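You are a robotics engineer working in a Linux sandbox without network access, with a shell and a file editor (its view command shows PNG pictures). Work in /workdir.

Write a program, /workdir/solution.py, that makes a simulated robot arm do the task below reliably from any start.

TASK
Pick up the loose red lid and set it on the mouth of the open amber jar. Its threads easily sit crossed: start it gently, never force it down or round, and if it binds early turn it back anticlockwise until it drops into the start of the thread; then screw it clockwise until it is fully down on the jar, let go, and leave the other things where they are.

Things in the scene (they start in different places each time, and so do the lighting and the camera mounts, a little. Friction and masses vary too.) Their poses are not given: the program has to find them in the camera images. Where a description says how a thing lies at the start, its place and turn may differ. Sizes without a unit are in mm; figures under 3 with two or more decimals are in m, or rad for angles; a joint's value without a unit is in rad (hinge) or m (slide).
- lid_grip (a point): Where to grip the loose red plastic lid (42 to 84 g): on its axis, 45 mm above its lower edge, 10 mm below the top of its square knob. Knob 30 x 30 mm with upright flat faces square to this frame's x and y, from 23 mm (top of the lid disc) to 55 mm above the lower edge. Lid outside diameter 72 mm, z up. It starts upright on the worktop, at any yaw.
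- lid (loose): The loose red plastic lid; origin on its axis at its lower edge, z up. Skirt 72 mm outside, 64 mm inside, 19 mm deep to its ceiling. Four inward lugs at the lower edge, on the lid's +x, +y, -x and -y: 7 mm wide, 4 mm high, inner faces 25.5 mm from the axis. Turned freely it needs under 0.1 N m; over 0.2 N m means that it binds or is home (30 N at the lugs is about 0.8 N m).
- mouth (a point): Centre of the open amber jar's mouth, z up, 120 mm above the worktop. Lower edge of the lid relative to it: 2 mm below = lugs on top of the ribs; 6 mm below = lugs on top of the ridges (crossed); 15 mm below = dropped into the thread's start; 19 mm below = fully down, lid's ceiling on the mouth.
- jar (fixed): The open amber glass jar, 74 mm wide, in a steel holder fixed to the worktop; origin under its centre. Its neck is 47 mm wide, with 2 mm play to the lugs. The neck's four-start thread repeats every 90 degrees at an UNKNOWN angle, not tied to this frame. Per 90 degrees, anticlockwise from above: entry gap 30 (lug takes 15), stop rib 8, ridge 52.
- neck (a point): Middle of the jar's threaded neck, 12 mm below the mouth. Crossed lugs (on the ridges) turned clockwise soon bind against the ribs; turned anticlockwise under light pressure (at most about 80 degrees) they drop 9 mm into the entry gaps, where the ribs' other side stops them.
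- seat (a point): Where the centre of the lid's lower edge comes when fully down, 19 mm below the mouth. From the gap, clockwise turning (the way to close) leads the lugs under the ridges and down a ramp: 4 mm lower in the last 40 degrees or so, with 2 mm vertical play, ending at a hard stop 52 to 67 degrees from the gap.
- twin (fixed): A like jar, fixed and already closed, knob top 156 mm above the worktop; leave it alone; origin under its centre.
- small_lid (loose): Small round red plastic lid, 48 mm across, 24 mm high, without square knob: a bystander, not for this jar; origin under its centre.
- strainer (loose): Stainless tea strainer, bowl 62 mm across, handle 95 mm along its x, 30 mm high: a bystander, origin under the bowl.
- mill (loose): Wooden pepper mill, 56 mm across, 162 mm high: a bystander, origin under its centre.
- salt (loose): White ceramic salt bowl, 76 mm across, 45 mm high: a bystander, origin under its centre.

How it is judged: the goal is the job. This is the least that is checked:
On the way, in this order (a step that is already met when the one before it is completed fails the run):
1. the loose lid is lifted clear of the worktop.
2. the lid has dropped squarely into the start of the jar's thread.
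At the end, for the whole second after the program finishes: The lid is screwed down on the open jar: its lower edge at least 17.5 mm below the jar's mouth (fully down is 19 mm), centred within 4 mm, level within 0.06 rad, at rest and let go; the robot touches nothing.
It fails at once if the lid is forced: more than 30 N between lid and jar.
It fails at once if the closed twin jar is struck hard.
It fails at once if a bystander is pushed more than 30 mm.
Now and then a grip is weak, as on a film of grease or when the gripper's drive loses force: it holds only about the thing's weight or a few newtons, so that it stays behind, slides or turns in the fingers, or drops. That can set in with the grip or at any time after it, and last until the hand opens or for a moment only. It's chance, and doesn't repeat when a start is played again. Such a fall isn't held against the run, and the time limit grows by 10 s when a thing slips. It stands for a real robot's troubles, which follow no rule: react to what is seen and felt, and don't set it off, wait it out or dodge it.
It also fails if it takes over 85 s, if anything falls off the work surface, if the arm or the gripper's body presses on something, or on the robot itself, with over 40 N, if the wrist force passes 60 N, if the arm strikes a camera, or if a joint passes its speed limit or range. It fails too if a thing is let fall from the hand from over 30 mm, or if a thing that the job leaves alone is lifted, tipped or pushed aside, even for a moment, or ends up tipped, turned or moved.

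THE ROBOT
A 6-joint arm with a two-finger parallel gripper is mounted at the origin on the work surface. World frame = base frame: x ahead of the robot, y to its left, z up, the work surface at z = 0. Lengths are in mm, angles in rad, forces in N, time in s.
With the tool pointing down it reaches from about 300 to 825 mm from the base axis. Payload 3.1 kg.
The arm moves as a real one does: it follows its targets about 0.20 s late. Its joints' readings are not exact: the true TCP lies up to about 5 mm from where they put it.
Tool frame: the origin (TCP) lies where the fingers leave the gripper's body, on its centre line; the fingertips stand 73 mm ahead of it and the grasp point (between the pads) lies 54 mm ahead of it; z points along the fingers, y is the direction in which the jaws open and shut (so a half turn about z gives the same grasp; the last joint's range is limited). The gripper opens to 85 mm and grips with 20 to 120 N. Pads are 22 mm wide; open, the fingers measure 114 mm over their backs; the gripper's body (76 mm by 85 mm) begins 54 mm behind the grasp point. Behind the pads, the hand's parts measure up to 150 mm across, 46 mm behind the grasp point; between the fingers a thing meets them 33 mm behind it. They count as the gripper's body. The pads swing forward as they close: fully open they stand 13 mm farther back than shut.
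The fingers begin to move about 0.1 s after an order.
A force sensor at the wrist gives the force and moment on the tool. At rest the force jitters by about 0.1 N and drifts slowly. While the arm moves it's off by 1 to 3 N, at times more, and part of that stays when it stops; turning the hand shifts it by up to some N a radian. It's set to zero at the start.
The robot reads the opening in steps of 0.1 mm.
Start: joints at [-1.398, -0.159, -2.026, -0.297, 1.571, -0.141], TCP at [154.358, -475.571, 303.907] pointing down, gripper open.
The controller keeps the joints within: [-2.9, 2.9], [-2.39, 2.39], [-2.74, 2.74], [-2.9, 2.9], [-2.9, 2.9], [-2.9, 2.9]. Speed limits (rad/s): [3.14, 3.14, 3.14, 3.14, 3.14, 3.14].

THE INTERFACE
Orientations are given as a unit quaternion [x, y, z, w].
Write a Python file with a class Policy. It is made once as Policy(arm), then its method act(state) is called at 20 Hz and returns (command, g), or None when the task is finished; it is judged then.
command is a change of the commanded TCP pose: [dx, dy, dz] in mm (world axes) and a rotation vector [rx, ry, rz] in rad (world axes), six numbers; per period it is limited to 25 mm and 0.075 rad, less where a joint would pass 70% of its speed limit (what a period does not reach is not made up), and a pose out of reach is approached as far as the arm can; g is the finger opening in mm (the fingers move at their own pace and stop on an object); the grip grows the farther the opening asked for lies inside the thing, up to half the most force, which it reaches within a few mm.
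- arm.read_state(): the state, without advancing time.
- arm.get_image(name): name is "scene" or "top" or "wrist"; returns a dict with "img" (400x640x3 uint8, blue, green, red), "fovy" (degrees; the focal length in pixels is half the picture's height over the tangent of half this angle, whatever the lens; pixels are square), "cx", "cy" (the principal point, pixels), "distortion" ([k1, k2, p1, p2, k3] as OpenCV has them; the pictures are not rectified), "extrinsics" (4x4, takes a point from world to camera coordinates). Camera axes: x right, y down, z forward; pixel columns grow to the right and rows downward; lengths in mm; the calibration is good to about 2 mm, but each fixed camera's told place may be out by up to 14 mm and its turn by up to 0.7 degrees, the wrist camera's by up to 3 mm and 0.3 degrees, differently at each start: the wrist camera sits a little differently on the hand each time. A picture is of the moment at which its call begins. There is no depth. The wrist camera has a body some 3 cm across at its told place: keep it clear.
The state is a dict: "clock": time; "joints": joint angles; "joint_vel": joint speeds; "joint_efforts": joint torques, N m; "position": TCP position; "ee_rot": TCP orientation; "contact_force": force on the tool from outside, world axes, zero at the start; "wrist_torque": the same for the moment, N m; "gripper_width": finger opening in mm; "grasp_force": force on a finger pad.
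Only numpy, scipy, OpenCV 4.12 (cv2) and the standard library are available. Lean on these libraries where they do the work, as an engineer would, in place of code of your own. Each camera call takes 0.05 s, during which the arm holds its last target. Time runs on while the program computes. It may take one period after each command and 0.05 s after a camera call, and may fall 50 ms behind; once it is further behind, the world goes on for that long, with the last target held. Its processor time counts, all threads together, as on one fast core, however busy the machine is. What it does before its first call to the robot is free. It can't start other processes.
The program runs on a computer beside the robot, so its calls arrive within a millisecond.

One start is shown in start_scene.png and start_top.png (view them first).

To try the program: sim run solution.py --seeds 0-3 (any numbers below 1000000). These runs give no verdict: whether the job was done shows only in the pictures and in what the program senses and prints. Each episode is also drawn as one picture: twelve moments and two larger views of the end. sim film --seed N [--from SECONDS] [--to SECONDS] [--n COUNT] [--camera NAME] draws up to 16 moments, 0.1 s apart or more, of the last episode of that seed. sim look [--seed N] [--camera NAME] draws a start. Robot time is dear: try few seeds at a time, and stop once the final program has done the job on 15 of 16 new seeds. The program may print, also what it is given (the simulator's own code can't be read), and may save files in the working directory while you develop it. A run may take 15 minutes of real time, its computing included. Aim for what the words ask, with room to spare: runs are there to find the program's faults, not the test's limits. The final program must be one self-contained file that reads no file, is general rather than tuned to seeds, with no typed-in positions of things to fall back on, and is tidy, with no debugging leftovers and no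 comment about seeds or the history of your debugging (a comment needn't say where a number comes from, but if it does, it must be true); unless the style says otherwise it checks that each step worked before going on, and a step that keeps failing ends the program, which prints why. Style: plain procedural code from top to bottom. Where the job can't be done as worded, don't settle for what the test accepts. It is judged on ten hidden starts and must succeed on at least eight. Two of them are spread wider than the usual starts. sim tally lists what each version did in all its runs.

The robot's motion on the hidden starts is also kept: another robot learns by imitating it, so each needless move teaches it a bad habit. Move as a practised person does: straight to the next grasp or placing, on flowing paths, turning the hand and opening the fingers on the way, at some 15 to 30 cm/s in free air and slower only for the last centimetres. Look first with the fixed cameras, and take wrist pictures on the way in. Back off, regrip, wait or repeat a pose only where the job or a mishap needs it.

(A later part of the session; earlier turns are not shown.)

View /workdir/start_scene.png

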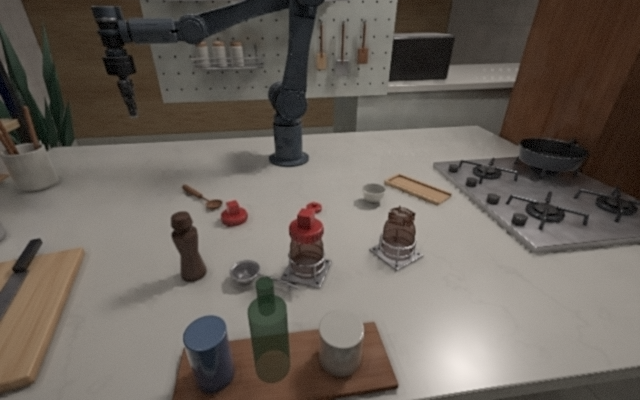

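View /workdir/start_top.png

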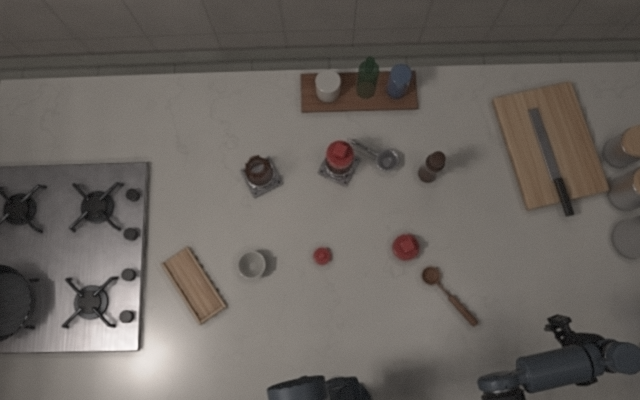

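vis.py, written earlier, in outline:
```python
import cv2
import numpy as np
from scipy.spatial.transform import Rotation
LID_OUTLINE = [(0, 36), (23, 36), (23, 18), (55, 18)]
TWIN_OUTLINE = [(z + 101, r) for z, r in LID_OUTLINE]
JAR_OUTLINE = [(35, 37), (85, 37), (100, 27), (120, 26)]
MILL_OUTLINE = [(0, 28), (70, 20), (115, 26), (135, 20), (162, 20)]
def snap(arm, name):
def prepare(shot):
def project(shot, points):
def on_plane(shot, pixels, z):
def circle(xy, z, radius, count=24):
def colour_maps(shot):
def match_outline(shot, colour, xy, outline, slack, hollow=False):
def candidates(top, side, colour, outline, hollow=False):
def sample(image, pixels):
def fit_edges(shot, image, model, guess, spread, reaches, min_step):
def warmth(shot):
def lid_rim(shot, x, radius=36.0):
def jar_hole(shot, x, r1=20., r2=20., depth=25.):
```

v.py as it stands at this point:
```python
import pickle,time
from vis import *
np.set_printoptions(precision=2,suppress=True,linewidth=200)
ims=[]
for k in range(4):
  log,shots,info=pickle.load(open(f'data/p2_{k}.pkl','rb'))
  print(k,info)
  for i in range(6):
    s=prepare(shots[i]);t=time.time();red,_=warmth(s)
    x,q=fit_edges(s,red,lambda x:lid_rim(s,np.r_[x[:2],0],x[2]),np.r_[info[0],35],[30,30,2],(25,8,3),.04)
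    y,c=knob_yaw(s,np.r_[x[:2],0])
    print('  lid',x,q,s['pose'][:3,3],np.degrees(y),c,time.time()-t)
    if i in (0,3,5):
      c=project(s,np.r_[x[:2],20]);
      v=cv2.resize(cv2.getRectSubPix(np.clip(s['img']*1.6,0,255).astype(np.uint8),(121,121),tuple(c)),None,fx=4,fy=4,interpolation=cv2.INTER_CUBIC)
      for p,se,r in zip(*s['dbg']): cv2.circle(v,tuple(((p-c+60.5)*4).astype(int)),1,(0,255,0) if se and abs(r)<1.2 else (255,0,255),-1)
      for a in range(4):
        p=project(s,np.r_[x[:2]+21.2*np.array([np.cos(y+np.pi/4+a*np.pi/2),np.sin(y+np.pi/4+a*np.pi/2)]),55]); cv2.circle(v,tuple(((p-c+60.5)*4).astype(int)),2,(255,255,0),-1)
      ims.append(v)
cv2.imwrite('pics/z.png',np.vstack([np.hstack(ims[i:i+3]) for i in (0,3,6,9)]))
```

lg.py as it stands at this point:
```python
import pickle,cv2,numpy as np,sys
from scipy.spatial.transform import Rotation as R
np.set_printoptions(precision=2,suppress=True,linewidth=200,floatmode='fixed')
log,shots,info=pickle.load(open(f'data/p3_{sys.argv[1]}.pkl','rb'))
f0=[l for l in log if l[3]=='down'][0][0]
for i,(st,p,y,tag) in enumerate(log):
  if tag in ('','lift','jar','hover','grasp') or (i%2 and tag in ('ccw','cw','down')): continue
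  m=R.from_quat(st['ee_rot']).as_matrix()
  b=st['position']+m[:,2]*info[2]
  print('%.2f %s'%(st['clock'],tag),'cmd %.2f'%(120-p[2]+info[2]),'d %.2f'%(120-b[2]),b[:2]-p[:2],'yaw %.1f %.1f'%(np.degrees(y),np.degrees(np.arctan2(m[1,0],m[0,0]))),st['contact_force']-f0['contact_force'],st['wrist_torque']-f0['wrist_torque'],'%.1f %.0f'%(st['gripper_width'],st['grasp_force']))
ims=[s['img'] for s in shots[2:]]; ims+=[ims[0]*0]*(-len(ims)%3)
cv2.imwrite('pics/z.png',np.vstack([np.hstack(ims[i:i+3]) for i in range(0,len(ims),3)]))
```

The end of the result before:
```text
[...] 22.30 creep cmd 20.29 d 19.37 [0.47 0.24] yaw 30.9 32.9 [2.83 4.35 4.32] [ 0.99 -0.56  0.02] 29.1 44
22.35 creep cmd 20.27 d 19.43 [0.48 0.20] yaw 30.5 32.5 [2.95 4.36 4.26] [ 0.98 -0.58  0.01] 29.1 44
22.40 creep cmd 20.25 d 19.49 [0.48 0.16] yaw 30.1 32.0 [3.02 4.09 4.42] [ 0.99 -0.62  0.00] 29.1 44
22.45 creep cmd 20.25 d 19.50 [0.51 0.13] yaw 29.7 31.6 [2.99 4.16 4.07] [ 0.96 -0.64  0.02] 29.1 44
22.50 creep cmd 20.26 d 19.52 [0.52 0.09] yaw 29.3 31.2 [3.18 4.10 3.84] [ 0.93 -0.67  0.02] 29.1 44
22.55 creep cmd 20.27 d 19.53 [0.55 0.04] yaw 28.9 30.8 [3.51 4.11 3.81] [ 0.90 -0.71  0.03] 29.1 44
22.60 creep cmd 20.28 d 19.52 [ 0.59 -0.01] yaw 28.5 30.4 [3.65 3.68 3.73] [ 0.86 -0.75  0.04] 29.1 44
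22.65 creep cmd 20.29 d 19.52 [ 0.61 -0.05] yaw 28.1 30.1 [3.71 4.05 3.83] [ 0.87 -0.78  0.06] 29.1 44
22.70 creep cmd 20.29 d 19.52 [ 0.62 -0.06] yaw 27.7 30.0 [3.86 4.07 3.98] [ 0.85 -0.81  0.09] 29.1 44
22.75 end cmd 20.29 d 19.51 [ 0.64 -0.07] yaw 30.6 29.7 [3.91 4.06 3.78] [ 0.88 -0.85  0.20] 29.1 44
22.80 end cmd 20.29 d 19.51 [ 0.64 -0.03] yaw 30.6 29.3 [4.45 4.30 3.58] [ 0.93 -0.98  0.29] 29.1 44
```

```bash
cd /workdir; cat > v.py <<'E'
import pickle,time
from vis import *
np.set_printoptions(precision=2,suppress=True,linewidth=200)
ims=[]
def redness(s):
    img=cv2.GaussianBlur(s['img'],(0,0),.8).astype(np.float32)
    white = np.median(img[:230:6, ::6].reshape(-1, 3), axis=0)
    b,g,r=cv2.split(img/white)
    return np.clip((r-g)/(r+g+.1),0,.16)
for k in range(3):
  log,shots,info=pickle.load(open(f'data/p3_{k}.pkl','rb'))
  print(k,info)
  for i,s in enumerate(shots[1:]):
    st=s['st'];R=Rotation.from_quat(st['ee_rot'])
    red=redness(s)
    if i<2:
      x,q=fit_edges(s,red,lambda x:lid_rim(s,np.r_[x[:2],0],x[2]),np.r_[info[0],35],[30,30,3],(8,3),.02);print(x,q);continue
    T=np.eye(4);T[:3,:3]=R.as_matrix()@np.diag([1,-1,-1]);T[:3,3]=st['position']
    h=dict(s);h['extrinsics']=s['extrinsics']@T;h['pose']=np.linalg.inv(h['extrinsics'])
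    def model(x,z):
      p,n=lid_rim(h,np.r_[x[:2],z],x[2]);m=n[:,0]>.1;return p[m],n[m]
    x,q=fit_edges(h,red,lambda x:model(x,-info[2]),[0,0,35.5],[5,5,3],(8,3),.02)
    x2,q2=fit_edges(h,red,lambda x:model(np.r_[x[:2],35.5],x[2]),[0,0,-info[2]],[5,5,10],(8,3),.02)
    print(s['tag'],x,'%.2f'%q,x2,'%.2f'%q2,(st['position']+R.apply([0,0,info[2]]))[:2]-info[0] if s['tag']=='grasp' else '')
    if i in (3,4,len(shots)-4):
      c=np.array([365,230]);
      v=cv2.resize(cv2.getRectSubPix(np.clip(s['img']*1.5,0,255).astype(np.uint8),(161,161),tuple(c*1.)),None,fx=4,fy=4,interpolation=cv2.INTER_CUBIC)
      for p,se,r in zip(*h['dbg']): cv2.circle(v,tuple(((p-c+80.5)*4).astype(int)),2,(0,255,0) if se and abs(r)<1.2 else (255,0,255),-1)
      for z in (0,23):
        for p in project(h,circle(x,z-info[2],36,90)): cv2.circle(v,tuple(((p-c+80.5)*4).astype(int)),1,(255,255,0),-1)
      for p in project(h,np.array([[x[0]+a,x[1]+b,z-info[2]] for a in (-15,15) for b in (-15,15) for z in (23,55)])): cv2.circle(v,tuple(((p-c+80.5)*4).astype(int)),2,(255,255,0),-1)
      ims.append(v)
cv2.imwrite('pics/z.png',np.vstack([np.hstack(ims[i:i+3]) for i in (0,3,6)]))
E
python3 v.py; python3 lg.py 2 | grep end | head -8; python3 v.py >/dev/null
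```

View /workdir/pics/z.png

```text
0 (array([ 516.44, -184.2 ]), array([556.91, 209.87]), np.float64(102.14246189983537))
[ 515.74 -184.38   35.12] 0.9722222222222222
[ 515.91 -184.38   34.52] 0.8055555555555556
grasp [ 0.56 -1.02 33.21] 0.76 [  -3.65   -2.78 -112.51] 0.79 [0.89 0.76]
grasp [ 0.81  0.28 33.48] 0.85 [  -2.75   -0.95 -110.5 ] 0.82 [ 0.55 -0.25]
lift [-0.47  0.31 33.93] 0.73 [  -3.24   -0.73 -108.52] 0.76 
jar [-2.55 -0.16 35.87] 0.64 [  -1.9    -0.07 -100.89] 0.61 
jar [-2.55 -0.17 35.9 ] 0.61 [  -1.76    0.15 -100.12] 0.55 
jar [-2.38  0.4  35.52] 0.67 [  -2.41    0.55 -101.9 ] 0.64 
jar [-1.62  0.42 34.86] 0.58 [  -2.72    0.07 -104.51] 0.58 
jar [-2.14 -0.02 35.36] 0.64 [  -2.35   -0.06 -102.42] 0.64 
hover [-2.51 -0.29 35.12] 0.39 [  -2.69   -0.15 -100.64] 0.42 
hold [-2.42  0.83 35.25] 0.36 [  -1.83    0.51 -106.14] 0.36 
stop [ 1.33  0.89 34.5 ] 0.73 [  -0.44    0.17 -106.57] 0.73 
end [-0.66  0.74 35.12] 0.39 [  -1.36    0.5  -103.58] 0.36 
end [-1.57  0.04 35.7 ] 0.33 [  -1.19    0.24 -100.78] 0.33 
end [ 3.18  0.   36.07] 0.15 [   2.33    0.99 -104.64] 0.12 
1 (array([ 521.41, -211.36]), array([593.27,  80.23]), np.float64(102.07173759999361))
[ 520.36 -212.49   34.61] 0.9722222222222222
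[ 520.96 -211.72   34.22] 0.8472222222222222
grasp [-0.19  0.67 34.05] 0.79 [  -2.84   -0.48 -109.83] 0.79 [ 0.36 -0.16]
grasp [ 0.04  1.05 33.99] 0.76 [  -2.58    0.09 -108.8 ] 0.76 [ 0.45 -0.3 ]
lift [-0.45  0.92 34.17] 0.70 [  -2.91    0.16 -108.08] 0.67 
jar [-0.44  0.82 33.96] 0.67 [  -3.35   -0.12 -108.77] 0.70 
jar [ 0.36  0.82 33.36] 0.55 [  -3.48   -0.41 -110.98] 0.61 
jar [-0.1   0.84 33.65] 0.67 [  -3.48   -0.21 -109.58] 0.67 
hover [-2.75  0.52 34.41] 0.39 [  -4.72   -0.04 -106.39] 0.33 
sink [ 1.75  1.49 34.36] 0.73 [  -0.26    1.07 -105.84] 0.70 
end [-1.34 -0.04 33.46] 0.39 [  -4.76   -0.67 -108.35] 0.39 
end [-3.33 -0.54 35.41] 0.39 [  -3.43   -0.55 -101.96] 0.42 
end [ 8.49  2.87 31.59] 0.45 [   3.25    0.86 -107.29] 0.21 
2 (array([ 500.63, -233.95]), array([540.02, 289.32]), np.float64(102.03288077567596))
[ 500.41 -234.71   34.63] 0.9305555555555556
[ 500.23 -234.22   34.08] 0.8472222222222222
grasp [ 0.45  0.22 33.61] 0.79 [  -3.24   -1.1  -111.  ] 0.82 [ 0.14 -0.35]
grasp [ 0.3   0.55 33.77] 0.82 [  -2.94   -0.76 -110.25] 0.76 [ 0.34 -0.44]
lift [ 0.27  0.31 33.65] 0.76 [  -3.15   -0.9  -109.97] 0.76 
jar [-1.07  0.31 34.9 ] 0.67 [  -2.21   -0.07 -104.56] 0.67 
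jar [ 1.1   1.34 34.51] 0.61 [  -0.78    0.63 -106.65] 0.64 
jar [-0.17  0.33 34.12] 0.70 [  -2.76   -0.62 -108.09] 0.73 
hover [ 1.53  1.87 34.78] 0.64 [   0.17    1.25 -105.69] 0.64 
sink [-0.87 -0.13 33.5 ] 0.55 [  -4.57   -1.3  -110.06] 0.55 
end [ 0.86  1.67 34.9 ] 0.55 [  -0.27    1.3  -104.62] 0.52 
end [ 3.23  2.88 35.08] 0.58 [   2.49    2.42 -104.72] 0.61 
end [ 2.    1.18 35.82] 0.15 [   2.44    1.32 -101.74] 0.15 
22.75 end cmd 20.29 d 19.51 [ 0.64 -0.07] yaw 30.6 29.7 [3.91 4.06 3.78] [ 0.88 -0.85  0.20] 29.1 44
22.80 end cmd 20.29 d 19.51 [ 0.64 -0.03] yaw 30.6 29.3 [4.45 4.30 3.58] [ 0.93 -0.98  0.29] 29.1 44
22.85 end cmd 20.29 d 19.50 [ 0.64 -0.01] yaw 30.6 29.2 [4.74 4.56 3.54] [ 0.96 -1.00  0.27] 29.1 44
22.90 end cmd 20.29 d 19.50 [ 0.63 -0.01] yaw 30.6 29.4 [4.17 4.40 3.76] [ 0.93 -0.91  0.16] 29.1 44
22.95 end cmd 20.29 d 19.52 [ 0.63 -0.06] yaw 30.6 29.7 [3.68 4.31 3.86] [ 0.89 -0.79  0.07] 29.1 44
23.00 end cmd 20.29 d 19.53 [ 0.64 -0.08] yaw 30.6 30.0 [3.57 3.99 4.08] [ 0.86 -0.81  0.01] 29.1 44
23.05 end cmd 20.29 d 19.53 [ 0.65 -0.09] yaw 30.6 30.3 [3.81 4.11 3.87] [ 0.85 -0.83 -0.02] 29.1 44
23.10 end cmd 20.29 d 19.53 [ 0.66 -0.11] yaw 30.6 30.4 [4.02 4.08 3.95] [ 0.86 -0.84 -0.06] 29.1 44
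```

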